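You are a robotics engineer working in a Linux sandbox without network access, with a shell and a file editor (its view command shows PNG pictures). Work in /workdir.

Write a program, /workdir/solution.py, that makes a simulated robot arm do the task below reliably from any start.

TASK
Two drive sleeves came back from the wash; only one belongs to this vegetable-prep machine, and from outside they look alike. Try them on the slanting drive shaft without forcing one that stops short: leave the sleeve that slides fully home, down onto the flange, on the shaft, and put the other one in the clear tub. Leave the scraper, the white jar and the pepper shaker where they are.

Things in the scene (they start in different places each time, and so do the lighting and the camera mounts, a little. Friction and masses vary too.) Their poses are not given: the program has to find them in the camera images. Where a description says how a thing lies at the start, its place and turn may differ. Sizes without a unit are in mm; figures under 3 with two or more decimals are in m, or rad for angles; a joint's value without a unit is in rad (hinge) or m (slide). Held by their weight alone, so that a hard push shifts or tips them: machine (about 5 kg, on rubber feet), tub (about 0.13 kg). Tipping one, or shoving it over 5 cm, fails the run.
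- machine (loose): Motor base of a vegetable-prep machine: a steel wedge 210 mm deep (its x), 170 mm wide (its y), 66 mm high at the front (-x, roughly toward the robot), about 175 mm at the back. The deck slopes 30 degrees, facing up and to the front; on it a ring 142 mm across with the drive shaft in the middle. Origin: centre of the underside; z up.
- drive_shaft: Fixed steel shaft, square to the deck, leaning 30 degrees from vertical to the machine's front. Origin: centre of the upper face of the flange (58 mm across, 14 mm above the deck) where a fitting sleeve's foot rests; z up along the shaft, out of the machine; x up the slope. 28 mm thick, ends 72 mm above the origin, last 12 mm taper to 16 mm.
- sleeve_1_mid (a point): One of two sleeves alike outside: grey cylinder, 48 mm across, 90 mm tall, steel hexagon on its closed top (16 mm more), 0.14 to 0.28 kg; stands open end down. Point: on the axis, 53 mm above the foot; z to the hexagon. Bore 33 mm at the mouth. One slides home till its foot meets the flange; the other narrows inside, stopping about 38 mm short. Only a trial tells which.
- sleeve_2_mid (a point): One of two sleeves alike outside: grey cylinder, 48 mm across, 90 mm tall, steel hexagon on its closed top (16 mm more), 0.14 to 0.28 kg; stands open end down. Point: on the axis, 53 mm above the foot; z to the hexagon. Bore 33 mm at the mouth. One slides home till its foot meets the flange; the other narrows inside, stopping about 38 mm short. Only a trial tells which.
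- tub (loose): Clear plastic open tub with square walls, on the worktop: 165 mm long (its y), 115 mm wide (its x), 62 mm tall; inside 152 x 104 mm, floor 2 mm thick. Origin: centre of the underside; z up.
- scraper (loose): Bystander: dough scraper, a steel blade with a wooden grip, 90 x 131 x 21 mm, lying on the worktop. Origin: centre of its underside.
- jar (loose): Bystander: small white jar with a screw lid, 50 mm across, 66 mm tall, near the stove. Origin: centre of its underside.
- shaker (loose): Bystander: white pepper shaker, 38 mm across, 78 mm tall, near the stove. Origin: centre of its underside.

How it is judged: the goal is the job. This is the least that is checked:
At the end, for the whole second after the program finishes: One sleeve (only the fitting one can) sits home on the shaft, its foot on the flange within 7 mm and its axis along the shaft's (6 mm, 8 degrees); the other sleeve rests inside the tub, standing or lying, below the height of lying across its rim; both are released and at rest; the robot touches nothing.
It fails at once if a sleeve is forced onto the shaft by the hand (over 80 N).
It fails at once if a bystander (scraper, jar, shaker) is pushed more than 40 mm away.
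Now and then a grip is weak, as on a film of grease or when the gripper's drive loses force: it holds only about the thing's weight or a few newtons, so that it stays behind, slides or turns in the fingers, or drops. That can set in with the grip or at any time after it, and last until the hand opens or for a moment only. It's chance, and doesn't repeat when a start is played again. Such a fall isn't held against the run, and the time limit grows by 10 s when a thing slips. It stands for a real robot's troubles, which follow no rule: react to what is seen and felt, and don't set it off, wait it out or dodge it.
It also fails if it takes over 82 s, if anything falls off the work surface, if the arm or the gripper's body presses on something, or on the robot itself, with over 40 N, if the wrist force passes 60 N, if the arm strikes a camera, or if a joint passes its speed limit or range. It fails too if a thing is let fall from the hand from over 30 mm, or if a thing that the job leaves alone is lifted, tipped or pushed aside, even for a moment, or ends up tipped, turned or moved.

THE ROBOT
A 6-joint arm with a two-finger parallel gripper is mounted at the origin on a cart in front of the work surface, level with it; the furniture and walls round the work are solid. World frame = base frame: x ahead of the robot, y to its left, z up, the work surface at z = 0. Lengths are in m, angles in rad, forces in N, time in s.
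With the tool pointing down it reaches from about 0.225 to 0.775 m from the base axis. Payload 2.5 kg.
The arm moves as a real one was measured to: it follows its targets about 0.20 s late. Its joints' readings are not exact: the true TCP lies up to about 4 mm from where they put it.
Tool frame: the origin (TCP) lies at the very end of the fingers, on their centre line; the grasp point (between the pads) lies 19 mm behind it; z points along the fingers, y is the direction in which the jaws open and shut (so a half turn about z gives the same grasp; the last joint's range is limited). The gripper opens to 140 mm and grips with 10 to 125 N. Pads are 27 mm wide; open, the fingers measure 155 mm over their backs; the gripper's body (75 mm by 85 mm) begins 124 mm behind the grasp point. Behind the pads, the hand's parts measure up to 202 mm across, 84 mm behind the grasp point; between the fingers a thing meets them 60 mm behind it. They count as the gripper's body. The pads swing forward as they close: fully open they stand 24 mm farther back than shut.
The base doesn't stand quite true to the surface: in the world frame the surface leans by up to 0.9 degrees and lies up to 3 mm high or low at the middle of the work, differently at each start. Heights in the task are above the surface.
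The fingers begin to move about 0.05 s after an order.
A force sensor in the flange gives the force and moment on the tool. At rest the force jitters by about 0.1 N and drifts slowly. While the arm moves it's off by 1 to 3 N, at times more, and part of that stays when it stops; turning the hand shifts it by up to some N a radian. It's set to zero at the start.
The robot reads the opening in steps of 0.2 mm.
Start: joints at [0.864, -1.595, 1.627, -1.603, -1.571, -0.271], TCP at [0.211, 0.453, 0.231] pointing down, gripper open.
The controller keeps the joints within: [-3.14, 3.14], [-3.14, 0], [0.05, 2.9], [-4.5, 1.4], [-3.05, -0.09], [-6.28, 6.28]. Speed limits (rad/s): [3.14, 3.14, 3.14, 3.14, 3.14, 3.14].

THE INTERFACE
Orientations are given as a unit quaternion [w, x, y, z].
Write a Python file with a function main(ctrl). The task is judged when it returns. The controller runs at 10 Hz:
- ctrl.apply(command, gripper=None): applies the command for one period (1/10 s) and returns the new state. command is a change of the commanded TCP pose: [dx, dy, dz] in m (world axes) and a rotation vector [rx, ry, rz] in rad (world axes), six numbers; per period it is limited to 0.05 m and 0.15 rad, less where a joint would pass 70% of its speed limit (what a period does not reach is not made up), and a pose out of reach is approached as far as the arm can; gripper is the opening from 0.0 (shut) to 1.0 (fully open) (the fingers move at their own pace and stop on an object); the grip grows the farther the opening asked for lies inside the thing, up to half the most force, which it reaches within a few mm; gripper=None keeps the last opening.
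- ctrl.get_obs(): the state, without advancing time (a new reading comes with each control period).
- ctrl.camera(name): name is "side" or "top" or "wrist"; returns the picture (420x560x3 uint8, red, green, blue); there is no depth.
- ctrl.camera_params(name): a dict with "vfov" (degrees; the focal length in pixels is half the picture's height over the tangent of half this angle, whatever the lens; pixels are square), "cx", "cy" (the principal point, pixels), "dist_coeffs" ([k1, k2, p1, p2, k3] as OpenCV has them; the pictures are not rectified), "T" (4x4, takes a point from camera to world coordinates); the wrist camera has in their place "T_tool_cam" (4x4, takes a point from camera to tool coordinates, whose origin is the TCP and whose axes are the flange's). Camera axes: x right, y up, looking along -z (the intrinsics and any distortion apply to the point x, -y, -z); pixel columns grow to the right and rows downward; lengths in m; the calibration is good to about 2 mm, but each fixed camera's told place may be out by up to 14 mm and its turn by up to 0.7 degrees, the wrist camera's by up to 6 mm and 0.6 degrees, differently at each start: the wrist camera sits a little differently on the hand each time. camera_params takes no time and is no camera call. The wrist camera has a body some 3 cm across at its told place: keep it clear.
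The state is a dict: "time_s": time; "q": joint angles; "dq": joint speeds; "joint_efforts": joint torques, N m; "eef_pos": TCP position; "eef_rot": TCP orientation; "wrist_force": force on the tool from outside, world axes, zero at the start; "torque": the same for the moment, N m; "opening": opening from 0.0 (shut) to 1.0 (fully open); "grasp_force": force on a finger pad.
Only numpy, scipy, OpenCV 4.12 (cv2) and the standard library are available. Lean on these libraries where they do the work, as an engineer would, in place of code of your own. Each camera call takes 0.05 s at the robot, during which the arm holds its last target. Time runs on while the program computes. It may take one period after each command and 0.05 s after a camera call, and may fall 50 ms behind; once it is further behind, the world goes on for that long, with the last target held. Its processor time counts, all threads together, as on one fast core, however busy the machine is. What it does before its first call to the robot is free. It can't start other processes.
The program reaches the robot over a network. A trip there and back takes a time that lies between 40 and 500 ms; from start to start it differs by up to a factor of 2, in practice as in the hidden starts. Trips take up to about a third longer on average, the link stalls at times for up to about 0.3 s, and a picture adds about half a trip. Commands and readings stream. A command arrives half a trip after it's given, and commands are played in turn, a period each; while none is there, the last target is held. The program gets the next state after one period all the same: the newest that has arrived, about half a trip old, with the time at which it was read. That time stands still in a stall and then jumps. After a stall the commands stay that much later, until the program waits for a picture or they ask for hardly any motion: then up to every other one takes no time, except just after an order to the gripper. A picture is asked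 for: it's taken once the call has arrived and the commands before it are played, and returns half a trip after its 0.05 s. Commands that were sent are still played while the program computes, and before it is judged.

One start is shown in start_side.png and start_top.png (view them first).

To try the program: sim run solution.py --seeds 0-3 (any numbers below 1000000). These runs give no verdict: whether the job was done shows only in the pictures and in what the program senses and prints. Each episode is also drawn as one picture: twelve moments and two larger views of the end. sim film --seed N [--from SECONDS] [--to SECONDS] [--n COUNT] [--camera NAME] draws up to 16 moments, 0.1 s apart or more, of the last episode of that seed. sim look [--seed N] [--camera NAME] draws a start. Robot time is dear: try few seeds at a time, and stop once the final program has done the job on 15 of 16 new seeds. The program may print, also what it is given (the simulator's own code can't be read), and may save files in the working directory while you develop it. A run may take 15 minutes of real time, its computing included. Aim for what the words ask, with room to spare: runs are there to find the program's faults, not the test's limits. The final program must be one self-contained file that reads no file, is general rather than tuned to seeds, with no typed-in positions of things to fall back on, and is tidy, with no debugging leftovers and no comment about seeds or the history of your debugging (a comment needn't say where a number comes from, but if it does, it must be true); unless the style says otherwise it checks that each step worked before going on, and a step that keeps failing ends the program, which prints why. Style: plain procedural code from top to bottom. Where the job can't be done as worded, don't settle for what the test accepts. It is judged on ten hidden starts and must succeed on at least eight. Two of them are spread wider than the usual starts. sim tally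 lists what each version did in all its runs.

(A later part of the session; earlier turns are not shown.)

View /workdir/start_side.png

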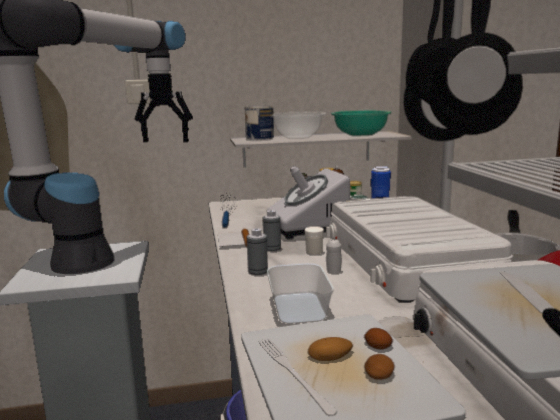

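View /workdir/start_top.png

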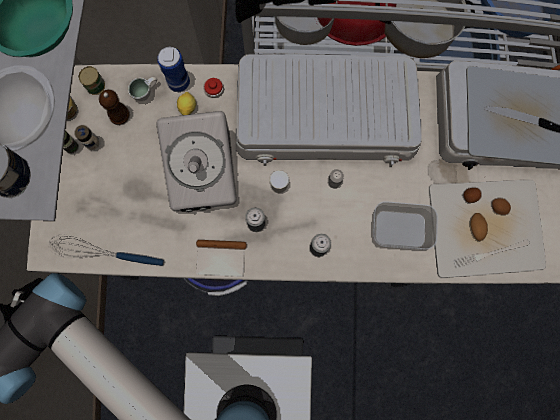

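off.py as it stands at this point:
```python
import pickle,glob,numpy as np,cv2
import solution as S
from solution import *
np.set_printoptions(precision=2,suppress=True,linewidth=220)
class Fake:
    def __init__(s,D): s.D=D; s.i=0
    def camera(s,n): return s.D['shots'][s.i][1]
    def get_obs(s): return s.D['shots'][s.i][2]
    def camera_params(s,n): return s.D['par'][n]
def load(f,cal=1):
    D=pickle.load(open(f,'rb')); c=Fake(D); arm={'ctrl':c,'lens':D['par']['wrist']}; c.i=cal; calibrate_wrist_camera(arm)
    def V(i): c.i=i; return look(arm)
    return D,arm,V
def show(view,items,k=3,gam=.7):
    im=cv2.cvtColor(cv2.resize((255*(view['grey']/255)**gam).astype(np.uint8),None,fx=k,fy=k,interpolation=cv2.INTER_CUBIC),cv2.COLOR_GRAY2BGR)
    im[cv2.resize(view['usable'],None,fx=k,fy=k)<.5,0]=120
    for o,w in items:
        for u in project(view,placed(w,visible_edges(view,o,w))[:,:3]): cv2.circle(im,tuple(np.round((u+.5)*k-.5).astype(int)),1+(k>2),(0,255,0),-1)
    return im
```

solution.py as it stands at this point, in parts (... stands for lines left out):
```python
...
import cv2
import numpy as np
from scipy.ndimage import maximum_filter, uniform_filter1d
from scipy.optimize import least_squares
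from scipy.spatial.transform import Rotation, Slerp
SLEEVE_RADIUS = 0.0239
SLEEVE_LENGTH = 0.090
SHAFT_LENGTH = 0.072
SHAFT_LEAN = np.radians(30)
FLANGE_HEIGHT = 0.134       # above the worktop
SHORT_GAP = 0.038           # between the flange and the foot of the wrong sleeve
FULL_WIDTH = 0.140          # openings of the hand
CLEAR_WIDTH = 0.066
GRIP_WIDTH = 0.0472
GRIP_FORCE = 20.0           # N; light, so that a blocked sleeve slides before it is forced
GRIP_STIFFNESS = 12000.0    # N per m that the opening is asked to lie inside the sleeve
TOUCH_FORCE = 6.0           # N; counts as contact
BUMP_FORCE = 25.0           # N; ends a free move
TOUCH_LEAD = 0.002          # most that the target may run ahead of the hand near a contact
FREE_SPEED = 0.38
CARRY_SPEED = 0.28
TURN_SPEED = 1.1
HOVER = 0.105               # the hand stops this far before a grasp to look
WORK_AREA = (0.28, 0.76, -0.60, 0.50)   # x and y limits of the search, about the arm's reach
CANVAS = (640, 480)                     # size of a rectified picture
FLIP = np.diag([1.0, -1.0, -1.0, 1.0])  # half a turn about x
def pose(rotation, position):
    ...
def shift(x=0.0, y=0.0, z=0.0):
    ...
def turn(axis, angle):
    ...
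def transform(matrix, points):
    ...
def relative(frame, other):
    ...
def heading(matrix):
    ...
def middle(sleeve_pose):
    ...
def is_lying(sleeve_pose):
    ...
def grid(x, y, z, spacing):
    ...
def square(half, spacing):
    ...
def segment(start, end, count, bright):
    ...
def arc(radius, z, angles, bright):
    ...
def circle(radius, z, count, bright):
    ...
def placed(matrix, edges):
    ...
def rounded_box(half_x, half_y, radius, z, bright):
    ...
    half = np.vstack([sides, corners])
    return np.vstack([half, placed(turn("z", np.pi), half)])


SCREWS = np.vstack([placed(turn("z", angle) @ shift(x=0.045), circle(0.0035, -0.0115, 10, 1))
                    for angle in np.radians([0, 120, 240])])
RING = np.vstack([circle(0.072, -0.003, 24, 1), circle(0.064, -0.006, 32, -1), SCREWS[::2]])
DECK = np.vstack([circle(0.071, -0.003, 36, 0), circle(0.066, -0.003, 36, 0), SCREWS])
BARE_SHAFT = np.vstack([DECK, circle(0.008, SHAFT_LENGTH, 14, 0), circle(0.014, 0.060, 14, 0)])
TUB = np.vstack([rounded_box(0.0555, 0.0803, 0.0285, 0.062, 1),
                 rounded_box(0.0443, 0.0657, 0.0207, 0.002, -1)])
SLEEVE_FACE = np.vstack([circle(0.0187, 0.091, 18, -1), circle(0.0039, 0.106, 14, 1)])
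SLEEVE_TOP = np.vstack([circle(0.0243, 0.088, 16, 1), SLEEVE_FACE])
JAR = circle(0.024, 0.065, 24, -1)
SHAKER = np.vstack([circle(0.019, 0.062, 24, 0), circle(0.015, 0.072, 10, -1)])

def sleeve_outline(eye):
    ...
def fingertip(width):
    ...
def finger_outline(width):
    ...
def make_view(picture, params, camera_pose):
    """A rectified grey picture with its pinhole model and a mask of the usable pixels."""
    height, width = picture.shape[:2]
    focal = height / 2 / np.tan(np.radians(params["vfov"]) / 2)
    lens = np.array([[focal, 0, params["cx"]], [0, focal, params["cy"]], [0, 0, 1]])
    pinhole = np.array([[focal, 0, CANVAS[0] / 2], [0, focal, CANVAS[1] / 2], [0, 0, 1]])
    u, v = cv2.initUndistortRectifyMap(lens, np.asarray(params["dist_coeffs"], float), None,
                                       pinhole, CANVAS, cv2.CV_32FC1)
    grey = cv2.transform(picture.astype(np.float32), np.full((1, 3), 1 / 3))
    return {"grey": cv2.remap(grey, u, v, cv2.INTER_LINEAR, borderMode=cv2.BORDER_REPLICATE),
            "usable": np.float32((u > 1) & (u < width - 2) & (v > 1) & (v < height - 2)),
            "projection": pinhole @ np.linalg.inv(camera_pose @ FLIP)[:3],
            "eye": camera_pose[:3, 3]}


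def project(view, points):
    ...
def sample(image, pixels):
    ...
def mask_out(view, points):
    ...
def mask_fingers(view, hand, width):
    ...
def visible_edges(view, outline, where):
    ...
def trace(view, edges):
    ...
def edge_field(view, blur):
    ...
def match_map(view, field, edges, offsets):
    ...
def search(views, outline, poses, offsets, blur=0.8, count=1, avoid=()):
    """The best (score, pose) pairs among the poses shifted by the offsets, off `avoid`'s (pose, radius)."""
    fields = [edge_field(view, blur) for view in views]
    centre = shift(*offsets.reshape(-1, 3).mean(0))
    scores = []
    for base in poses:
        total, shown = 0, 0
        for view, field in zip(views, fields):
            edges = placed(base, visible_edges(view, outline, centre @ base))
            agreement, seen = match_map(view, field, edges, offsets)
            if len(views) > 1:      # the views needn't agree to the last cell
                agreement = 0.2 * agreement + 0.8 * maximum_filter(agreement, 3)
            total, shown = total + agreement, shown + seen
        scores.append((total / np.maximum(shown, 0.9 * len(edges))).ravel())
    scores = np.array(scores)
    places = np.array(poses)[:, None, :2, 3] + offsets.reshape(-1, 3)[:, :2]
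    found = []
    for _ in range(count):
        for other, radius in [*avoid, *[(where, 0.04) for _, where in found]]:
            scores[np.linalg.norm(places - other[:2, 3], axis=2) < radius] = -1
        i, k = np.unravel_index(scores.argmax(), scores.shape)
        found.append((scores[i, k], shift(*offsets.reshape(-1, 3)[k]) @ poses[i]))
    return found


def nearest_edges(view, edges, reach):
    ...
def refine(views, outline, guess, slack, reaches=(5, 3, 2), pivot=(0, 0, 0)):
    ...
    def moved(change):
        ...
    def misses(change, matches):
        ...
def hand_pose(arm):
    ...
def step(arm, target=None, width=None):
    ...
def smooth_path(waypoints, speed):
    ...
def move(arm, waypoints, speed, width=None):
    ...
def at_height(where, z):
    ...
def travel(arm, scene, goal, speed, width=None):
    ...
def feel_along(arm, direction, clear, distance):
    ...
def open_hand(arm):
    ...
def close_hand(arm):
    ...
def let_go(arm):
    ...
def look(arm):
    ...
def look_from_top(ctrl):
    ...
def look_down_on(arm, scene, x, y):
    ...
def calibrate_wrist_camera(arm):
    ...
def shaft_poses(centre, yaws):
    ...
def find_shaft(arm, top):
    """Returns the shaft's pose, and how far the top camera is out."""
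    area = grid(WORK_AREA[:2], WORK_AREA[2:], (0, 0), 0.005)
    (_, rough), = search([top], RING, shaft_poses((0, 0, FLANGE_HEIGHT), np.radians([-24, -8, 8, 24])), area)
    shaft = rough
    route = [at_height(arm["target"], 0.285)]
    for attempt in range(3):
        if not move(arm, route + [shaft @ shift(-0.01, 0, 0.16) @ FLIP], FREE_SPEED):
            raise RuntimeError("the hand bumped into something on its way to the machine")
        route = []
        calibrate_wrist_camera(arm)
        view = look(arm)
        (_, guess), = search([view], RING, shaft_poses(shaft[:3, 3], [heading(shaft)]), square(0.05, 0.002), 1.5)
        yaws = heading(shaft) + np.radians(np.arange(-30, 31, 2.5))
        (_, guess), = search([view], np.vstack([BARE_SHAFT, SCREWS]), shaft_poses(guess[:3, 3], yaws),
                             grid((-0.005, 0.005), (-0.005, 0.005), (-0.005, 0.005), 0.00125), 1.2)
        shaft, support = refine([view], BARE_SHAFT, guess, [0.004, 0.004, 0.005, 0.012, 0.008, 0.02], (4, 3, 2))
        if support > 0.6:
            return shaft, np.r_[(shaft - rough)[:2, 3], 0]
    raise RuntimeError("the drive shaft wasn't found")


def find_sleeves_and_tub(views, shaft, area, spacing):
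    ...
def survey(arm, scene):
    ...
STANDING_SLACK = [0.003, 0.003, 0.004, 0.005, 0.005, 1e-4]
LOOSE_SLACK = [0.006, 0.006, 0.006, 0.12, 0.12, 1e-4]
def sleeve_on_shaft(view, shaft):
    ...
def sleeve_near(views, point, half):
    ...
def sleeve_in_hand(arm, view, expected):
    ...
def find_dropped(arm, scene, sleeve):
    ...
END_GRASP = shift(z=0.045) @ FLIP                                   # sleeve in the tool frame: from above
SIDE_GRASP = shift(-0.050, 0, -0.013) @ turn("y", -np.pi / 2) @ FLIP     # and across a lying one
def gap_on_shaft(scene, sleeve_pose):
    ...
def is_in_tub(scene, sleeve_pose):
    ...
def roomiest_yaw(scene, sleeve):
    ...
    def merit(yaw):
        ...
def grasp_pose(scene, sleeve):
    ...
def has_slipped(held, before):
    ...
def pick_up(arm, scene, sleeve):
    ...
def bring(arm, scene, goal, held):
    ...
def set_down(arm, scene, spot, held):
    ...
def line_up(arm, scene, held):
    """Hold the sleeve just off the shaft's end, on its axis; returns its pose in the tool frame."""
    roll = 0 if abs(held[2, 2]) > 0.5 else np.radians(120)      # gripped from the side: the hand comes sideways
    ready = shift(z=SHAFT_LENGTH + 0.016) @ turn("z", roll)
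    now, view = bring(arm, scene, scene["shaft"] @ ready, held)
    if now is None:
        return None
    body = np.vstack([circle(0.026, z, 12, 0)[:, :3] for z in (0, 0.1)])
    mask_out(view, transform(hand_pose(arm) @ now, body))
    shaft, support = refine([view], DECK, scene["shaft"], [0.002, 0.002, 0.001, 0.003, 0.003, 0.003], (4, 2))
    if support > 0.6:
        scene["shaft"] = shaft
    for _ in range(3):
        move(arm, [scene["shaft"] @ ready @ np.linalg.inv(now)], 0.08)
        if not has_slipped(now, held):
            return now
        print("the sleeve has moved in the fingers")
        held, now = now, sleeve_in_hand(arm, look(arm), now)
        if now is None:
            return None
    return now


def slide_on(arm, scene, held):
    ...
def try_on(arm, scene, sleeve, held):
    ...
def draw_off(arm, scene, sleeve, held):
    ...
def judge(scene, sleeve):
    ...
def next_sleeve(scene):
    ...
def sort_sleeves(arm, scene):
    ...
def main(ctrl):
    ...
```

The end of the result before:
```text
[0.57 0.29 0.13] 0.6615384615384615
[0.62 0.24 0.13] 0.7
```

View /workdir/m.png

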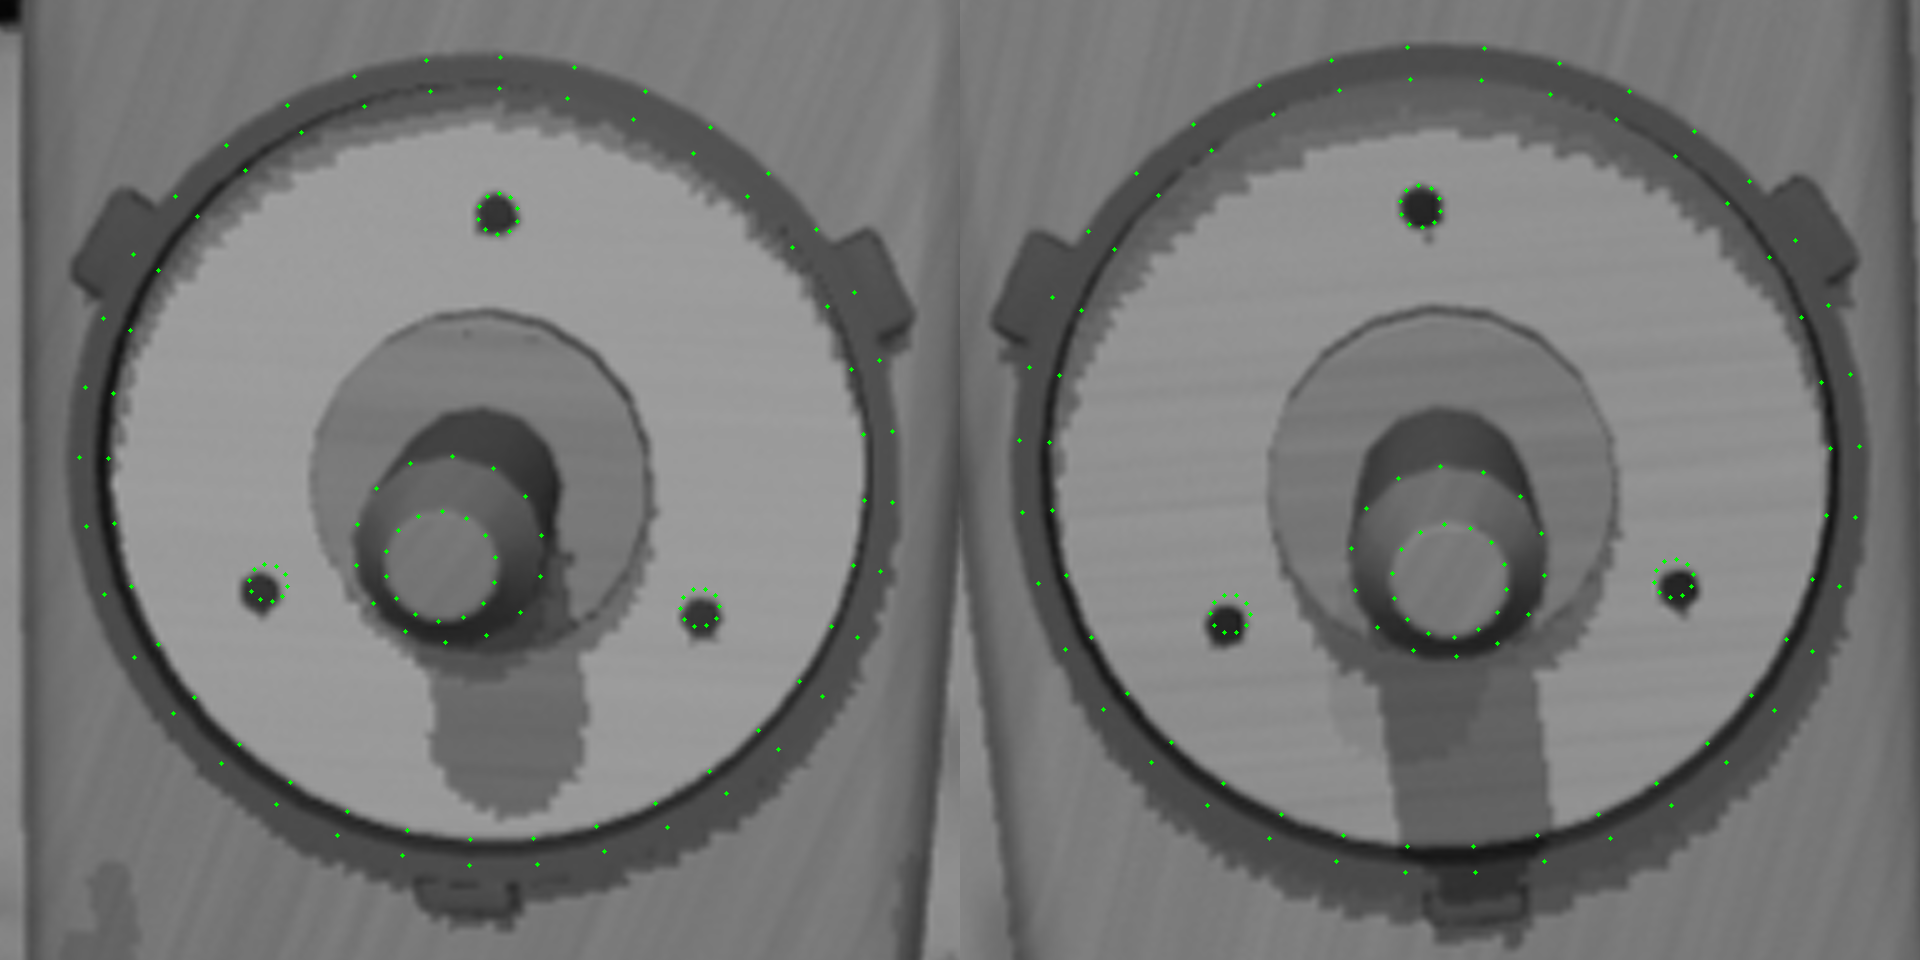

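```bash
cd /workdir; cat > t10.py <<'E'
from off import *
TIP=np.vstack([circle(0.008, SHAFT_LENGTH, 16, -1)])
MARKS=np.vstack([SCREWS,TIP]); OUT=circle(.0711,-.003,36,1)
ims=[]
for f in sorted(glob.glob('d/r_*.pkl')):
    D,arm,V=load(f); top=make_view(D['shots'][0][1],D['par']['top'],D['par']['top']['T'])
    area = grid(WORK_AREA[:2], WORK_AREA[2:], (0, 0), 0.005)
    (_, shaft), = search([top], RING, shaft_poses((0, 0, FLANGE_HEIGHT), np.radians([-24, -8, 8, 24])), area)
    view=V(2)
    (_, guess), = search([view], RING, shaft_poses(shaft[:3, 3], [heading(shaft)]), square(0.05, 0.002), 1.5)
    yaws = heading(shaft) + np.radians(np.arange(-30, 31, 2.5))
    (sc, guess), = search([view], MARKS, shaft_poses(guess[:3, 3], yaws), grid((-0.006, 0.006), (-0.006, 0.006), (-0.009, 0.009), 0.001), 1.2)
    a,s1=refine([view],MARKS,guess,[0.004, 0.004, 0.006, 0.012, 0.008, 0.02],(3,2))
    b,s2=refine([view],np.vstack([MARKS,OUT]),a,[0.004, 0.004, 0.006, 0.012, 0.008, 0.02],(1.5,))
    c,s3=refine([view,V(3)],np.vstack([MARKS,OUT]),b,[0.004, 0.004, 0.006, 0.012, 0.008, 0.02],(3,2,))
    d,s4=refine([V(7)],np.vstack([SCREWS]),b,[0.004, 0.004, 0.006, 0.003, 0.003, 0.003],(3,2,))
    print(f,'%.2f'%sc,a[:3,3]*1000,'%.2f'%s1,*[(relative(a,w)[:3,3]*1000,relative(a,w)[:2,2]*57,round(float(s),2)) for w,s in ((b,s2),(c,s3),(d,s4))])
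    ims.append(np.hstack([D['shots'][i][1][:300,:,::-1] for i in (3,4)]))
cv2.imwrite('m.png',np.vstack([np.hstack(ims[i:i+2]) for i in (0,2,4,6)]))
D=pickle.load(open('d/r_248645.pkl','rb'))
for o,c,g in D['log']:
    if 33.3<o['time_s']<35.3: print('%.2f'%o['time_s'],o['eef_pos'][2]*1000,o['wrist_force'],o['torque'],o['grasp_force'],o['opening']*140)
E
python3 t10.py
```

View /workdir/m.png

```text
d/r_243216.pkl 0.78 [522.64 284.1  136.55] 1.00 (array([-0.03,  0.01,  0.49]), array([ 0.11, -0.03]), 0.93) (array([-0.02,  0.03,  0.78]), array([ 0.17, -0.04]), 0.89) (array([0.13, 0.05, 0.47]), array([ 0.11, -0.01]), 1.0)
d/r_248645.pkl 0.75 [602.84 257.43 135.17] 1.00 (array([ 0.02, -0.05,  0.28]), array([0.03, 0.02]), 0.9) (array([-0.1 , -0.06, -0.48]), array([-0.03,  0.07]), 0.83) (array([-0.25,  0.16, -0.39]), array([ 0.03, -0.  ]), 0.97)
d/r_251597.pkl 0.73 [523.49 224.18 135.25] 1.00 (array([ 0.35, -0.13,  1.17]), array([-0.  ,  0.06]), 0.84) (array([ 0.4 , -0.11,  0.73]), array([-0. ,  0.1]), 0.74) (array([-0.14,  0.25, -0.05]), array([-0.  ,  0.08]), 1.0)
d/r_251652.pkl 0.76 [581.73 325.67 139.38] 1.00 (array([ 0.12, -0.08,  1.42]), array([0.17, 0.04]), 0.95) (array([ 0.13, -0.1 ,  1.71]), array([0.26, 0.04]), 0.98) (array([0.19, 0.29, 0.51]), array([0.17, 0.04]), 1.0)
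d/r_262232.pkl 0.76 [617.88 245.   136.04] 1.00 (array([-0.09, -0.01, -0.08]), array([0.07, 0.  ]), 0.88) (array([-0.  , -0.01,  1.05]), array([0.2 , 0.04]), 0.8) (array([ 0.09, -0.13,  0.39]), array([0.07, 0.01]), 1.0)
d/r_272542.pkl 0.76 [572.98 213.88 139.1 ] 1.00 (array([ 0.08, -0.11,  0.27]), array([-0.  ,  0.09]), 0.88) (array([-0.21, -0.14, -0.97]), array([0.02, 0.14]), 0.75) (array([-0.17,  0.16, -1.04]), array([0.  , 0.09]), 0.97)
d/r_278039.pkl 0.73 [564.91 285.63 134.55] 1.00 (array([ 0.08, -0.06,  0.69]), array([ 0.06, -0.01]), 0.84) (array([-0.07,  0.02, -0.56]), array([ 0.01, -0.06]), 0.73) (array([ 0.2 , -0.04,  0.89]), array([0.06, 0.  ]), 0.92)
d/r_279262.pkl 0.71 [600.07 161.04 132.02] 0.98 (array([ 0.09, -0.01,  0.66]), array([ 0.01, -0.01]), 0.8) (array([-0.17, -0.21, -0.76]), array([0.03, 0.11]), 0.76) (array([ 0.  , -0.03, -0.13]), array([ 0.01, -0.01]), 0.97)
33.40 49.86413666821052 [ 0.53 -2.36 -0.36] [-0.03 -0.02 -0.02] 0.0 66.068
33.50 46.90508395674675 [ 0.18 -2.21 -0.12] [-0.04 -0.02 -0.02] 0.0 66.068
33.59 45.687888245851354 [ 0.59 -1.96 -0.31] [-0.03 -0.03 -0.01] 0.0 66.068
33.69 45.16789446825427 [ 0.36 -1.51 -0.35] [-0.03 -0.02 -0.03] 0.0 66.068
33.79 45.061039087486755 [-2.14 -1.59  9.48] [ 0.51  0.61 -0.02] 12.26124543696642 48.357
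33.90 45.206419478130584 [-0.34 -1.41  3.98] [ 0.18  0.3  -0.01] 19.20297884978936 47.958999999999996
33.99 45.1748110040589 [ 0.4  -1.69  1.94] [ 0.06 -0.03 -0.03] 19.182735870199394 47.958999999999996
34.10 45.10188919479401 [ 0.46 -1.68  1.9 ] [ 0.05 -0.04 -0.03] 19.191102358090575 47.958999999999996
34.20 45.5832423200714 [ 0.77 -1.87 -2.16] [ 0.01 -0.05 -0.02] 18.848869191688493 47.958999999999996
34.30 48.39622730348919 [ 1.06 -2.25 -1.37] [-0.04 -0.09 -0.01] 7.997155415710893 47.561
34.39 52.87539510032085 [ 0.02 -2.13 -1.23] [ 0.02 -0.01 -0.02] 7.715500867231526 47.561
34.50 58.66051541279729 [ 0.4  -1.61 -1.15] [ 0.07 -0.   -0.01] 7.27620964873116 47.561
34.60 62.270358195976506 [ 0.62 -1.51 -1.11] [ 0.09 -0.01 -0.02] 7.012714147567749 47.362
34.69 63.793782964986306 [ 0.56 -1.97 -1.14] [ 0.03 -0.02 -0.01] 6.903559863567352 47.362
34.98 64.78440419379474 [ 1.02 -2.04 -1.15] [-0.04 -0.06 -0.01] 6.835742220282555 47.362
35.09 64.82194101291418 [ 0.35 -1.96 -0.53] [-0.04 -0.01 -0.02] 0.00019156454982294235 48.357
35.18 64.87099559797022 [ 0.77 -1.98 -0.61] [-0.04 -0.01 -0.02] 0.0 65.47099999999999
35.28 64.91147983984305 [ 0.57 -1.97 -0.64] [-0.04 -0.02 -0.02] 0.0 66.068
```

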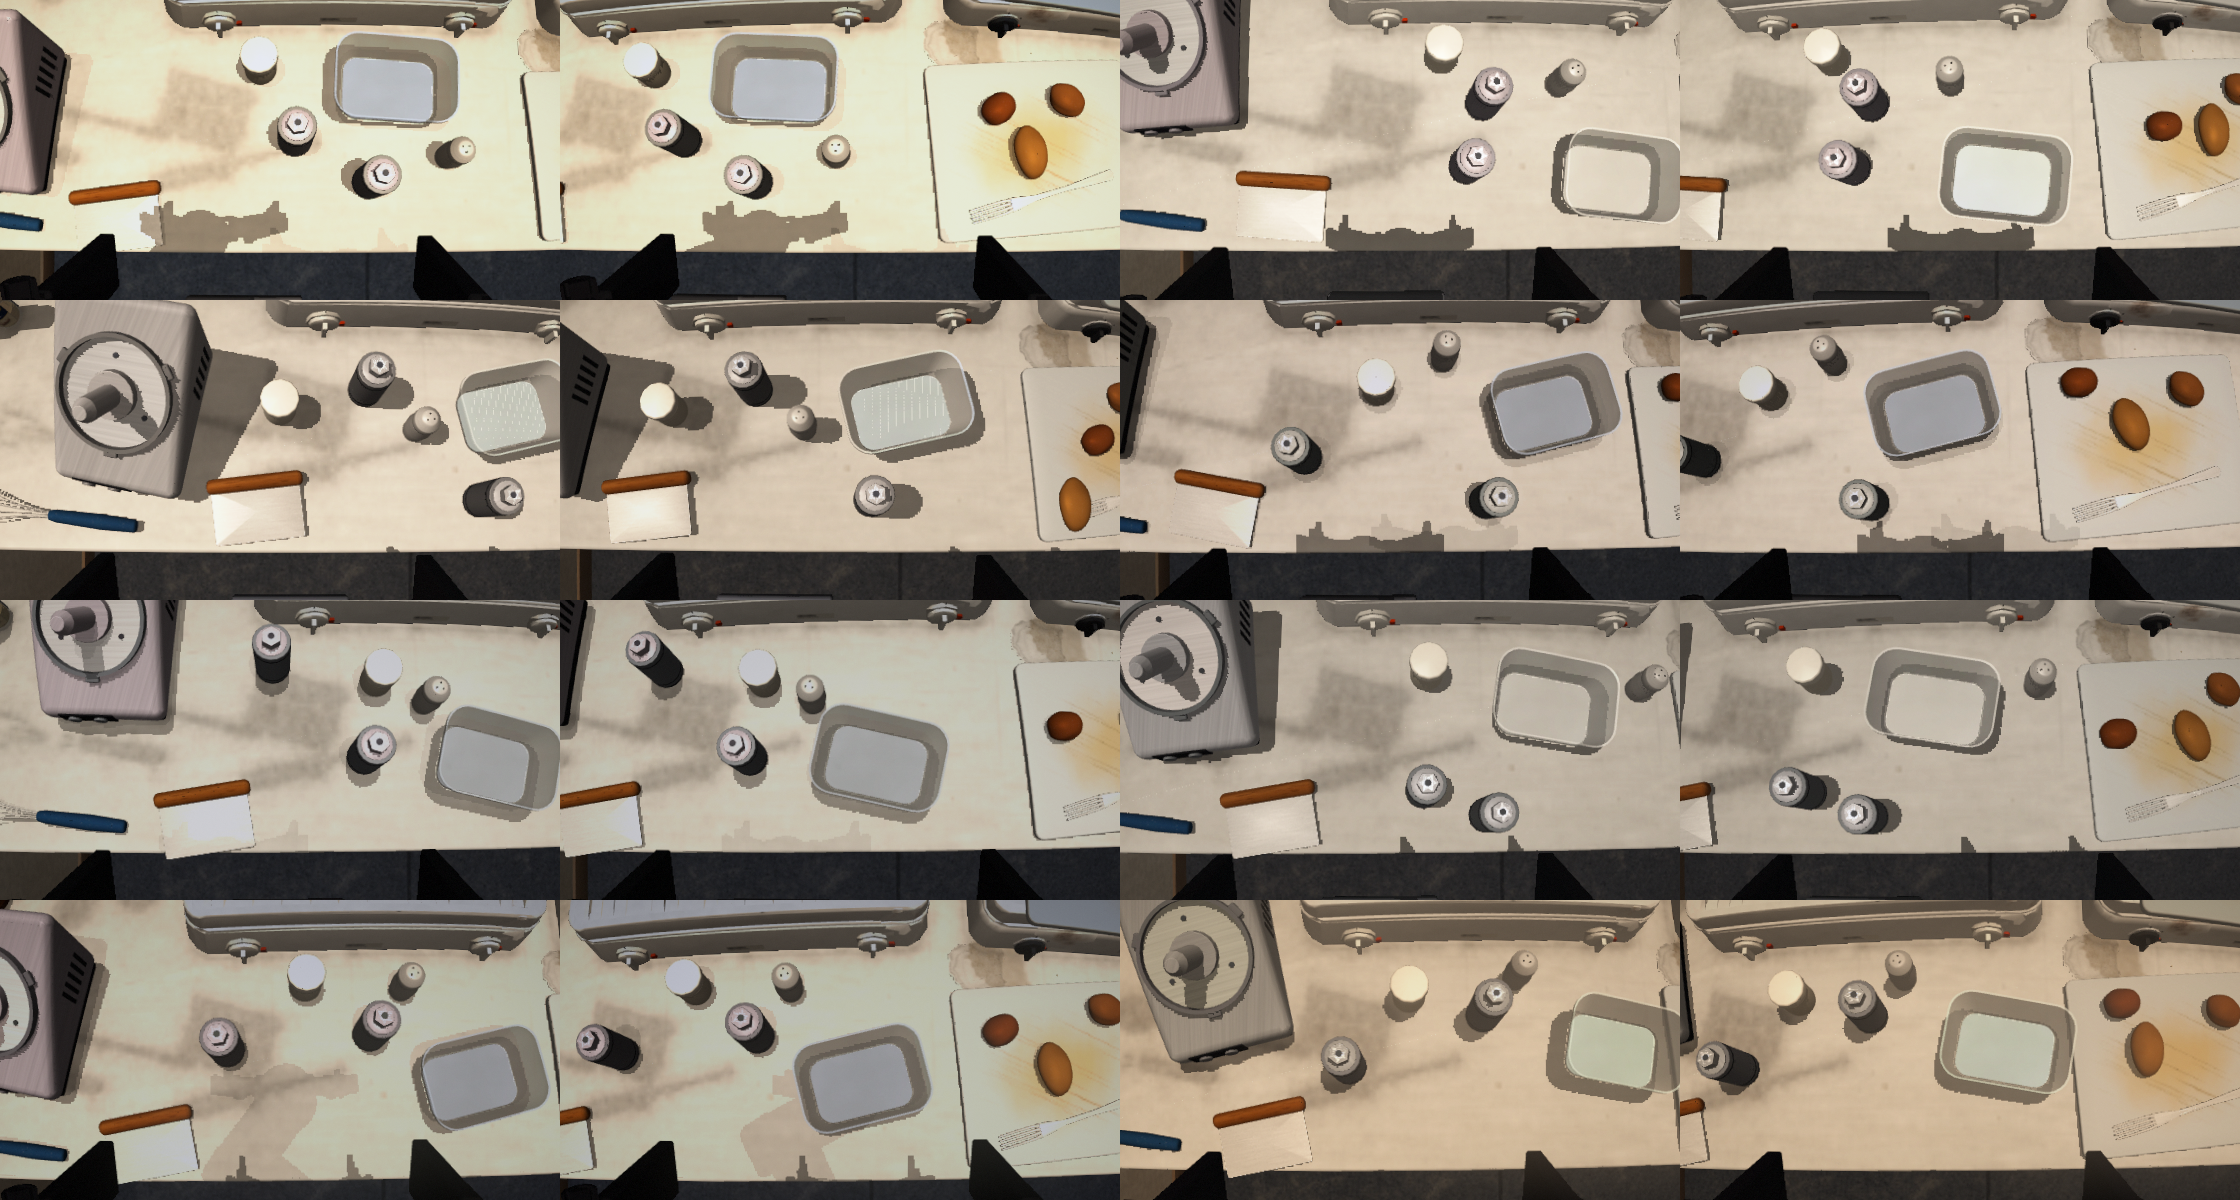

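```bash
cd /workdir; python3 - <<'E'
s=open('solution.py').read()
def rep(a,b):
    global s
    assert a in s,a; s=s.replace(a,b)
rep('''DECK = np.vstack([circle(0.071, -0.003, 36, 0), circle(0.066, -0.003, 36, 0), SCREWS])
BARE_SHAFT = np.vstack([DECK, circle(0.008, SHAFT_LENGTH, 14, 0), circle(0.014, 0.060, 14, 0)])
''','''SCREWS_AND_TIP = np.vstack([SCREWS, circle(0.008, SHAFT_LENGTH, 16, -1)])
''')
rep('''search([view], np.vstack([BARE_SHAFT, SCREWS]), shaft_poses(guess[:3, 3], yaws),
                             grid((-0.005, 0.005), (-0.005, 0.005), (-0.005, 0.005), 0.00125), 1.2)
        shaft, support = refine([view], BARE_SHAFT, guess, [0.004, 0.004, 0.005, 0.012, 0.008, 0.02], (4, 3, 2))
        if support > 0.6:''','''search([view], SCREWS_AND_TIP, shaft_poses(guess[:3, 3], yaws),
                             grid((-0.007, 0.007), (-0.007, 0.007), (-0.009, 0.009), 0.001), 1.2)
        shaft, support = refine([view], SCREWS_AND_TIP, guess, [0.004, 0.004, 0.006, 0.012, 0.008, 0.02], (3, 2))
        if support > 0.75:''')
rep('''refine([view], DECK, scene["shaft"], [0.002, 0.002, 0.001, 0.003, 0.003, 0.003], (4, 2))
    if support > 0.6:''','''refine([view], SCREWS, scene["shaft"], [0.002, 0.002, 0.001, 0.002, 0.002, 0.003], (4, 2))
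    if support > 0.75:''')
rep('''    return {"grey": cv2.remap(grey, u, v, cv2.INTER_LINEAR, borderMode=cv2.BORDER_REPLICATE),
            "usable": np.float32((u > 1) & (u < width - 2) & (v > 1) & (v < height - 2)),''','''    colourful = cv2.inRange(cv2.cvtColor(picture, cv2.COLOR_RGB2HSV), (0, 160, 45), (180, 255, 255))
    colourful = cv2.dilate(cv2.medianBlur(colourful, 5), np.ones((7, 7), np.uint8))   # nothing sought is
    return {"grey": cv2.remap(grey, u, v, cv2.INTER_LINEAR, borderMode=cv2.BORDER_REPLICATE),
            "usable": cv2.remap(np.float32(colourful[1:-1, 1:-1] == 0), u - 1, v - 1, cv2.INTER_NEAREST),''')
open('solution.py','w').write(s)
E
cat > t11.py <<'E'
from off import *
def shk(z,r2,z2,holes,base):
    def f(eye):
        E=[circle(.019,z,20,0),circle(r2,z2,10,-1)]
        if holes: E.append(circle(.0085,.077,holes,1))
        if base: E.append(arc(.019,0,np.arctan2(eye[1],eye[0])+np.linspace(-1,1,base),1))
        return np.vstack(E)
    return f
M=[shk(.062,.015,.072,0,0),shk(.066,.015,.072,0,0),shk(.066,.015,.072,8,0),shk(.062,.017,.068,8,0),shk(.066,.018,.066,8,0),shk(.066,.015,.072,8,8)]
for f in sorted(glob.glob('d/r_*.pkl')):
    D,arm,V=load(f); views=[V(3),V(4)]; area=((.28,.76),(-.6,.2)); sh=shift(.57,.25)
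    sl,tub=find_sleeves_and_tub(views,sh,area,.0012)
    taken=[(sh,.15),(tub,.07),(sl[0],.042),(sl[1],.042)]; off=grid(*area,(0,0),.0025)
    j=search(views,JAR,[np.eye(4)],off,1.2,count=2,avoid=taken)
    print(f,'jar %.2f %.2f'%(j[0][0],j[1][0]))
    for m in M:
        r=search(views,m,[np.eye(4)],off,1.2,count=2,avoid=taken+[(j[0][1],.042)]); print('   ',*['%.2f %s'%(s,w[:2,3]*1000) for s,w in r])
for t in ('248645','251652'):
  D=pickle.load(open(f'd/r_{t}.pkl','rb'))
  print([(round(o['time_s'],1),round(o['grasp_force']),round(o['opening']*140,1),g and round(g*140,1)) for o,c,g in D['log'] if 10.5<o['time_s']<13.8])
E
python3 t11.py
```

```text
d/r_243216.pkl jar 0.51 0.30
    0.44 [ 472.5 -347.5] 0.33 [ 680. -395.]
    0.45 [ 472.5 -345. ] 0.33 [ 650.  -357.5]
    0.27 [ 680. -395.] 0.26 [ 472.5 -347.5]
    0.30 [ 680.  -392.5] 0.23 [362.5  25. ]
    0.32 [ 682.5 -390. ] 0.26 [ 685. -290.]
    0.31 [ 687.5 -322.5] 0.31 [ 685.  -187.5]
d/r_248645.pkl jar 0.65 0.26
    0.35 [ 572.5 -270. ] 0.31 [ 362.5 -395. ]
    0.37 [ 572.5 -270. ] 0.32 [ 362.5 -395. ]
    0.23 [ 362.5 -395. ] 0.21 [ 680. -395.]
    0.27 [ 365.  -397.5] 0.23 [ 680. -395.]
    0.27 [ 365.  -397.5] 0.26 [ 682.5 -395. ]
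    0.28 [ 577.5 -272.5] 0.27 [ 682.5 -367.5]
d/r_251597.pkl jar 0.80 0.33
    0.39 [ 510. -155.] 0.38 [ 650. -355.]
    0.40 [ 512.5 -155. ] 0.38 [ 647.5 -352.5]
    0.27 [432.5 177.5] 0.26 [ 647.5 -352.5]
    0.28 [432.5 177.5] 0.25 [685.  -72.5]
    0.28 [435. 180.] 0.27 [ 685. -130.]
    0.37 [680.  10.] 0.32 [685. -75.]
d/r_251652.pkl jar 0.57 0.32
    0.40 [ 607.5 -200. ] 0.35 [ 675. -390.]
    0.41 [ 607.5 -200. ] 0.33 [ 677.5 -397.5]
    0.26 [ 680.  -392.5] 0.25 [ 685.  -527.5]
    0.27 [ 687.5 -527.5] 0.26 [ 682.5 -395. ]
    0.32 [ 685.  -527.5] 0.29 [ 682.5 -395. ]
    0.32 [ 680. -400.] 0.29 [ 610.  -197.5]
d/r_262232.pkl jar 0.41 0.28
    0.37 [ 547.5 -182.5] 0.35 [ 650. -355.]
    0.41 [ 547.5 -182.5] 0.32 [ 652.5 -352.5]
    0.24 [677.5 145. ] 0.23 [ 375.  -477.5]
    0.24 [680.  147.5] 0.23 [ 647.5 -570. ]
    0.24 [ 670. -360.] 0.22 [682.5 -35. ]
    0.28 [682.5  15. ] 0.26 [ 547.5 -182.5]
d/r_272542.pkl jar 0.67 0.27
    0.36 [ 572.5 -405. ] 0.29 [ 650.  -352.5]
    0.35 [ 572.5 -407.5] 0.29 [ 680. -395.]
    0.20 [ 682.5 -395. ] 0.19 [ 580. -405.]
    0.23 [ 682.5 -392.5] 0.23 [ 577.5 -410. ]
    0.26 [ 685.  -392.5] 0.23 [677.5 117.5]
    0.26 [ 687.5 -125. ] 0.25 [ 575. -410.]
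d/r_278039.pkl jar 0.57 0.41
    0.40 [ 607.5 -245. ] 0.32 [295.   5.]
    0.42 [ 607.5 -245. ] 0.34 [ 720.  -412.5]
    0.30 [ 717.5 -412.5] 0.26 [ 715.  -357.5]
    0.33 [ 720.  -412.5] 0.28 [ 715. -100.]
    0.35 [ 720.  -412.5] 0.30 [ 715. -295.]
    0.30 [ 607.5 -247.5] 0.19 [ 717.5 -370. ]
d/r_279262.pkl jar 0.58 0.38
    0.40 [ 555.  -522.5] 0.36 [530.   72.5]
    0.40 [ 555.  -522.5] 0.36 [532.5  70. ]
    0.32 [ 555.  -522.5] 0.30 [707.5  30. ]
    0.34 [710.  30.] 0.26 [535.   72.5]
    0.36 [707.5  30. ] 0.29 [710. -10.]
    0.25 [ 555.  -522.5] 0.24 [ 615. -245.]
[(10.5, 0, 66.1, None), (10.6, 0, 66.1, None), (10.7, 0, 66.1, None), (10.8, 0, 66.1, None), (10.9, 0, 66.1, None), (11.0, 0, 66.1, None), (11.1, 0, 66.1, None), (11.2, 0, 66.1, 47.2), (11.3, 1, 48.8, None), (11.4, 13, 47.8, None), (11.5, 13, 47.8, None), (11.6, 13, 47.8, None), (11.7, 13, 47.6, None), (11.8, 13, 47.6, None), (11.9, 13, 47.6, None), (12.0, 13, 47.6, None), (12.1, 13, 47.6, None), (12.2, 13, 47.6, None), (12.5, 13, 47.6, None), (12.6, 13, 47.6, None), (12.7, 13, 47.6, None), (12.8, 13, 47.6, None), (12.9, 13, 47.6, None), (13.0, 13, 47.6, None), (13.1, 13, 47.6, None), (13.2, 13, 47.6, None), (13.3, 13, 47.6, None), (13.4, 13, 47.6, None), (13.5, 13, 47.6, None), (13.6, 13, 47.6, None), (13.7, 13, 47.6, None), (13.8, 13, 47.6, None)]
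[(10.5, 0, 66.1, None), (10.6, 0, 66.1, None), (10.7, 0, 66.1, None), (10.8, 0, 66.1, None), (10.9, 0, 66.1, None), (11.0, 0, 66.1, None), (11.1, 0, 66.1, None), (11.2, 0, 66.1, None), (11.3, 0, 66.1, None), (11.4, 0, 66.1, None), (11.4, 0, 66.1, None), (11.4, 0, 66.1, None), (11.7, 0, 66.1, None), (11.8, 0, 66.1, None), (11.9, 0, 66.1, None), (12.0, 0, 66.1, None), (12.1, 0, 66.1, 47.2), (12.2, 0, 61.9, None), (12.3, 12, 47.8, None), (12.4, 12, 47.6, None), (12.5, 12, 47.6, None), (12.6, 12, 47.6, None), (12.7, 12, 47.6, None), (12.8, 12, 47.6, None), (12.9, 12, 47.6, None), (13.0, 12, 47.6, None), (13.1, 12, 47.6, None), (13.2, 12, 47.6, None), (13.5, 12, 47.6, None), (13.6, 12, 47.6, None), (13.7, 12, 47.6, None)]
```

```bash
cd /workdir; cat > t11.py <<'E'
from off import *
def shk(z,r2,z2,b1=0,n2=10):
    return np.vstack([circle(.019,z,20,b1),circle(r2,z2,n2,-1)])
M=[shk(.066,.015,.072),shk(.066,.016,.070,0,16),shk(.064,.013,.074),np.vstack([shk(.066,.015,.072),circle(.020,.05,16,1)])]
ims=[]
for f in sorted(glob.glob('d/r_*.pkl')):
    D,arm,V=load(f); views=[V(3),V(4)]; area=((.28,.76),(-.6,.2)); sh=shift(.57,.25)
    sl,tub=find_sleeves_and_tub(views,sh,area,.0012)
    top=make_view(D['shots'][0][1],D['par']['top'],D['par']['top']['T'])
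    (s,e),=search([top],np.vstack([placed(w,SLEEVE_TOP) for w in sl]),[np.eye(4)],square(.04,.001))
    top['projection']=top['projection']@e
    taken=[(sh,.15),(tub,.07),(sl[0],.05),(sl[1],.05)]; off=grid(*area,(0,0),.0025)
    j=search(views+[top],JAR,[np.eye(4)],off,1.,count=2,avoid=taken)
    print(f,'jar %.2f %.2f'%(j[0][0],j[1][0]),s,e[:2,3]*1000)
    for m in M:
        r=search(views+[top],m,[np.eye(4)],off,1.,count=3,avoid=taken+[(j[0][1],.042)]); print('   ',*['%.2f %s'%(s,w[:2,3]*1000) for s,w in r])
    w=r[0][1]
    row=[]
    for v in views+[top]:
        u=(project(v,w[:3,3]+[0,0,.05])*6).astype(int)+200; row.append(np.pad(show(v,[(M[0],w)],6,1),((200,200),(200,200),(0,0)))[u[1]-150:u[1]+150,u[0]-150:u[0]+150])
    ims.append(np.hstack(row))
cv2.imwrite('m.png',np.vstack([np.hstack(ims[i:i+2]) for i in (0,2,4,6)]))
E
python3 t11.py
```

View /workdir/m.png

```text
d/r_243216.pkl jar 0.49 0.48 0.40136757 [-6.  3.]
    0.45 [ 697.5 -542.5] 0.42 [ 472.5 -345. ] 0.31 [705.   17.5]
    0.45 [ 697.5 -542.5] 0.34 [ 472.5 -345. ] 0.33 [705.   17.5]
    0.48 [ 475. -345.] 0.40 [ 697.5 -545. ] 0.31 [ 647.5 -355. ]
    0.39 [ 475. -345.] 0.24 [ 485.  -582.5] 0.24 [ 700. -540.]
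d/r_248645.pkl jar 0.65 0.43 0.3729533 [ -1. -10.]
    0.38 [ 705. -545.] 0.37 [ 572.5 -270. ] 0.32 [730.  167.5]
    0.40 [ 705. -545.] 0.33 [732.5 170. ] 0.31 [697.5  27.5]
    0.44 [ 572.5 -272.5] 0.34 [ 697.5 -545. ] 0.32 [730.  167.5]
    0.34 [ 570. -270.] 0.23 [ 705.  -542.5] 0.16 [ 672.5 -507.5]
d/r_251597.pkl jar 0.78 0.41 0.31229964 [9. 2.]
    0.39 [ 510. -155.] 0.38 [ 702.5 -540. ] 0.34 [ 397.5 -512.5]
    0.39 [ 702.5 -540. ] 0.34 [ 512.5 -152.5] 0.33 [700.   27.5]
    0.41 [ 510.  -157.5] 0.36 [ 397.5 -512.5] 0.34 [ 700. -545.]
    0.31 [ 512.5 -157.5] 0.24 [662.5  10. ] 0.23 [430.  172.5]
d/r_251652.pkl jar 0.54 0.44 0.4358846 [1. 3.]
    0.42 [ 702.5 -545. ] 0.39 [ 607.5 -200. ] 0.38 [ 505.  -582.5]
    0.43 [ 702.5 -545. ] 0.32 [ 607.5 -200. ] 0.31 [702.5  20. ]
    0.44 [ 610.  -197.5] 0.41 [ 492.5 -592.5] 0.36 [ 702.5 -545. ]
    0.35 [ 607.5 -200. ] 0.31 [ 495.  -592.5] 0.28 [ 557.5 -515. ]
d/r_262232.pkl jar 0.41 0.38 0.45228687 [-2. -5.]
    0.44 [ 502.5 -512.5] 0.39 [ 547.5 -182.5] 0.31 [697.5  22.5]
    0.32 [697.5  25. ] 0.30 [ 547.5 -182.5] 0.29 [ 502.5 -512.5]
    0.54 [ 502.5 -510. ] 0.45 [ 550.  -182.5] 0.29 [697.5  22.5]
    0.50 [ 505.  -512.5] 0.35 [ 547.5 -182.5] 0.22 [ 675.  -397.5]
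d/r_272542.pkl jar 0.65 0.39 0.42757335 [4. 0.]
    0.38 [ 697.5 -545. ] 0.36 [ 490. -600.] 0.35 [ 572.5 -405. ]
    0.38 [ 697.5 -545. ] 0.33 [695.  122.5] 0.30 [ 492.5 -600. ]
    0.39 [ 497.5 -597.5] 0.36 [ 572.5 -405. ] 0.34 [ 700.  -547.5]
    0.28 [ 567.5 -402.5] 0.24 [ 502.5 -600. ] 0.21 [ 702.5 -542.5]
d/r_278039.pkl jar 0.52 0.33 0.3070968 [-15.   5.]
    0.41 [ 470. -590.] 0.41 [ 607.5 -245. ] 0.29 [ 702.5 -545. ]
    0.36 [ 475. -585.] 0.32 [ 607.5 -245. ] 0.28 [ 702.5 -545. ]
    0.44 [ 607.5 -245. ] 0.41 [ 470. -590.] 0.31 [ 652.5 -355. ]
    0.35 [ 607.5 -245. ] 0.32 [ 472.5 -592.5] 0.23 [ 537.5 -515. ]
d/r_279262.pkl jar 0.58 0.37 0.34859756 [-14.  18.]
    0.46 [ 555.  -522.5] 0.38 [ 705. -535.] 0.33 [ 477.5 -552.5]
    0.36 [ 705.  -537.5] 0.35 [ 555. -525.] 0.32 [707.5  27.5]
    0.50 [ 552.5 -517.5] 0.38 [ 480.  -552.5] 0.36 [ 610.  -242.5]
    0.53 [ 555.  -522.5] 0.34 [ 480.  -557.5] 0.29 [ 607.5 -242.5]
Traceback (most recent call last):
  File "/workdir/t11.py", line 22, in <module>
    cv2.imwrite('m.png',np.vstack([np.hstack(ims[i:i+2]) for i in (0,2,4,6)]))
                        ~~~~~~~~~^^^^^^^^^^^^^^^^^^^^^^^^^^^^^^^^^^^^^^^^^^^^
ValueError: all the input array dimensions except for the concatenation axis must match exactly, but along dimension 1, the array at index 0 has size 1800 and the array at index 2 has size 1500
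```

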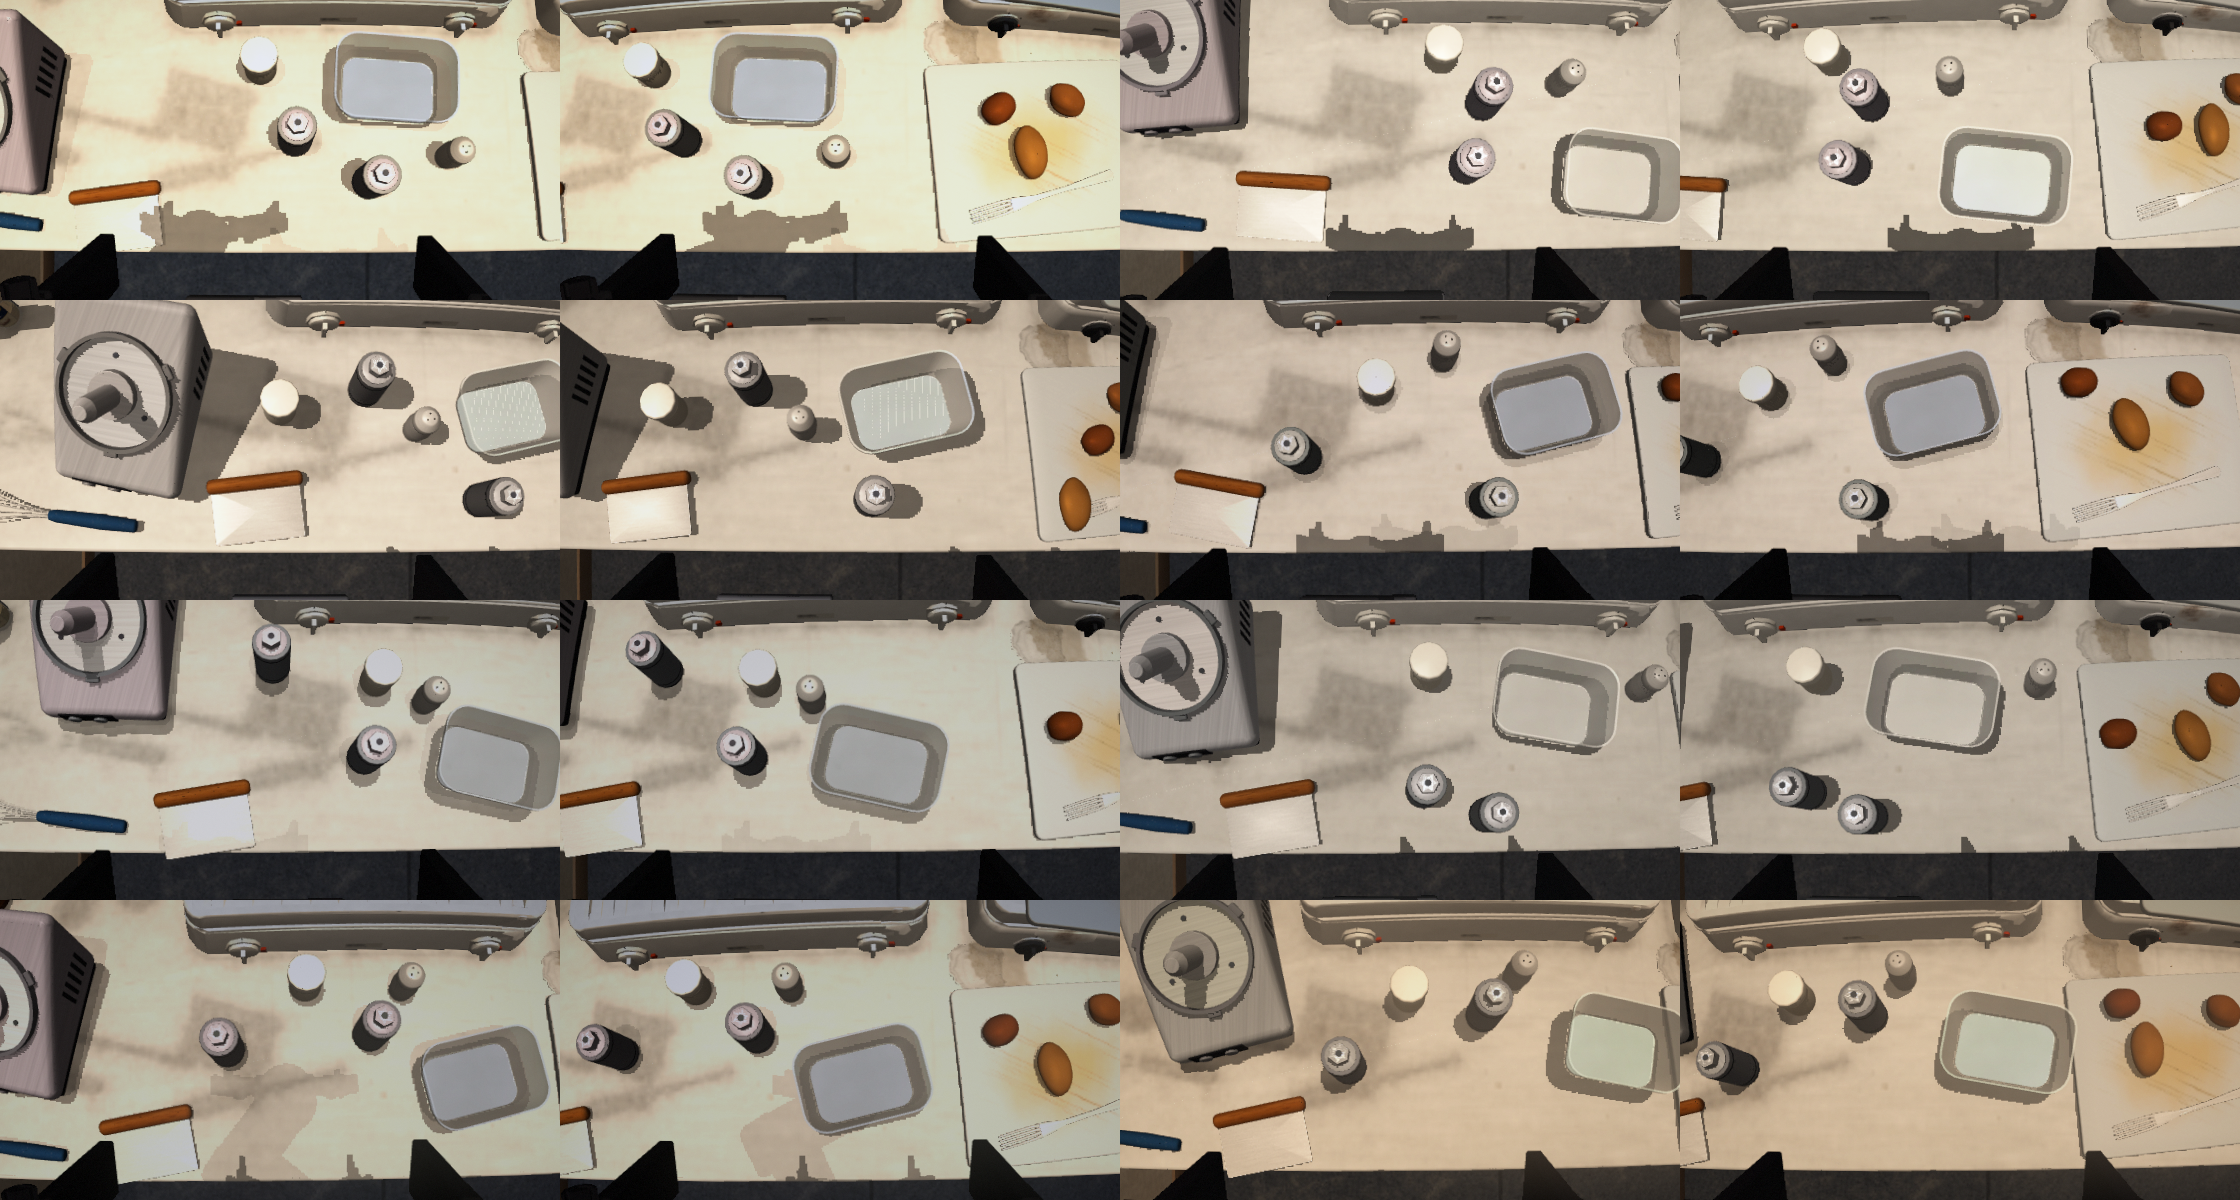

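```bash
cd /workdir; sed -i 's/np.maximum(shown, 0.9 \* len(edges)))/np.maximum(shown, 0.9 * len(edges) * max(len(views) - 1, 1)))/' solution.py
sed -i 's/^M=.*/M=[shk(.064,.013,.074),np.vstack([shk(.064,.013,.074),circle(.020,.05,12,1)])]/; /^cv2.imwrite/d' t11.py; python3 t11.py
```

```text
d/r_243216.pkl jar 0.49 0.27 0.40136757 [-6.  3.]
    0.48 [ 475. -345.] 0.31 [ 647.5 -355. ] 0.30 [647.5 -35. ]
    0.45 [ 475. -345.] 0.22 [ 667.5 -392.5] 0.21 [ 667.5 -505. ]
d/r_248645.pkl jar 0.65 0.24 0.3729533 [ -1. -10.]
    0.44 [ 572.5 -272.5] 0.29 [ 650.  -352.5] 0.27 [642.5 -32.5]
    0.38 [ 575.  -272.5] 0.19 [ 650.  -352.5] 0.19 [ 657.5 -570. ]
d/r_251597.pkl jar 0.78 0.26 0.31229964 [9. 2.]
    0.41 [ 510.  -157.5] 0.33 [ 647.5 -350. ] 0.32 [432.5 180. ]
    0.35 [ 512.5 -157.5] 0.26 [662.5  10. ] 0.23 [430. 175.]
d/r_251652.pkl jar 0.54 0.25 0.4358846 [1. 3.]
    0.44 [ 610.  -197.5] 0.30 [ 650. -360.] 0.28 [645. -35.]
    0.40 [ 610.  -197.5] 0.25 [ 670. -395.] 0.22 [660.   12.5]
d/r_262232.pkl jar 0.38 0.24 0.45228687 [-2. -5.]
    0.45 [ 550.  -182.5] 0.30 [ 502.5 -510. ] 0.29 [ 652.5 -352.5]
    0.42 [ 550.  -182.5] 0.33 [ 502.5 -510. ] 0.22 [662.5  12.5]
d/r_272542.pkl jar 0.65 0.23 0.42757335 [4. 0.]
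    0.36 [ 572.5 -405. ] 0.29 [ 650.  -352.5] 0.27 [645. -30.]
    0.31 [ 567.5 -402.5] 0.19 [662.5   7.5] 0.19 [ 650.  -352.5]
d/r_278039.pkl jar 0.52 0.26 0.3070968 [-15.   5.]
    0.44 [ 607.5 -245. ] 0.31 [ 652.5 -355. ] 0.29 [645.  -32.5]
    0.39 [ 607.5 -245. ] 0.21 [ 467.5 -590. ] 0.21 [660.  10.]
d/r_279262.pkl jar 0.58 0.33 0.34859756 [-14.  18.]
    0.36 [ 610.  -242.5] 0.31 [530.   72.5] 0.29 [707.5  27.5]
    0.32 [ 610.  -242.5] 0.25 [ 552.5 -520. ] 0.20 [660.  10.]
```

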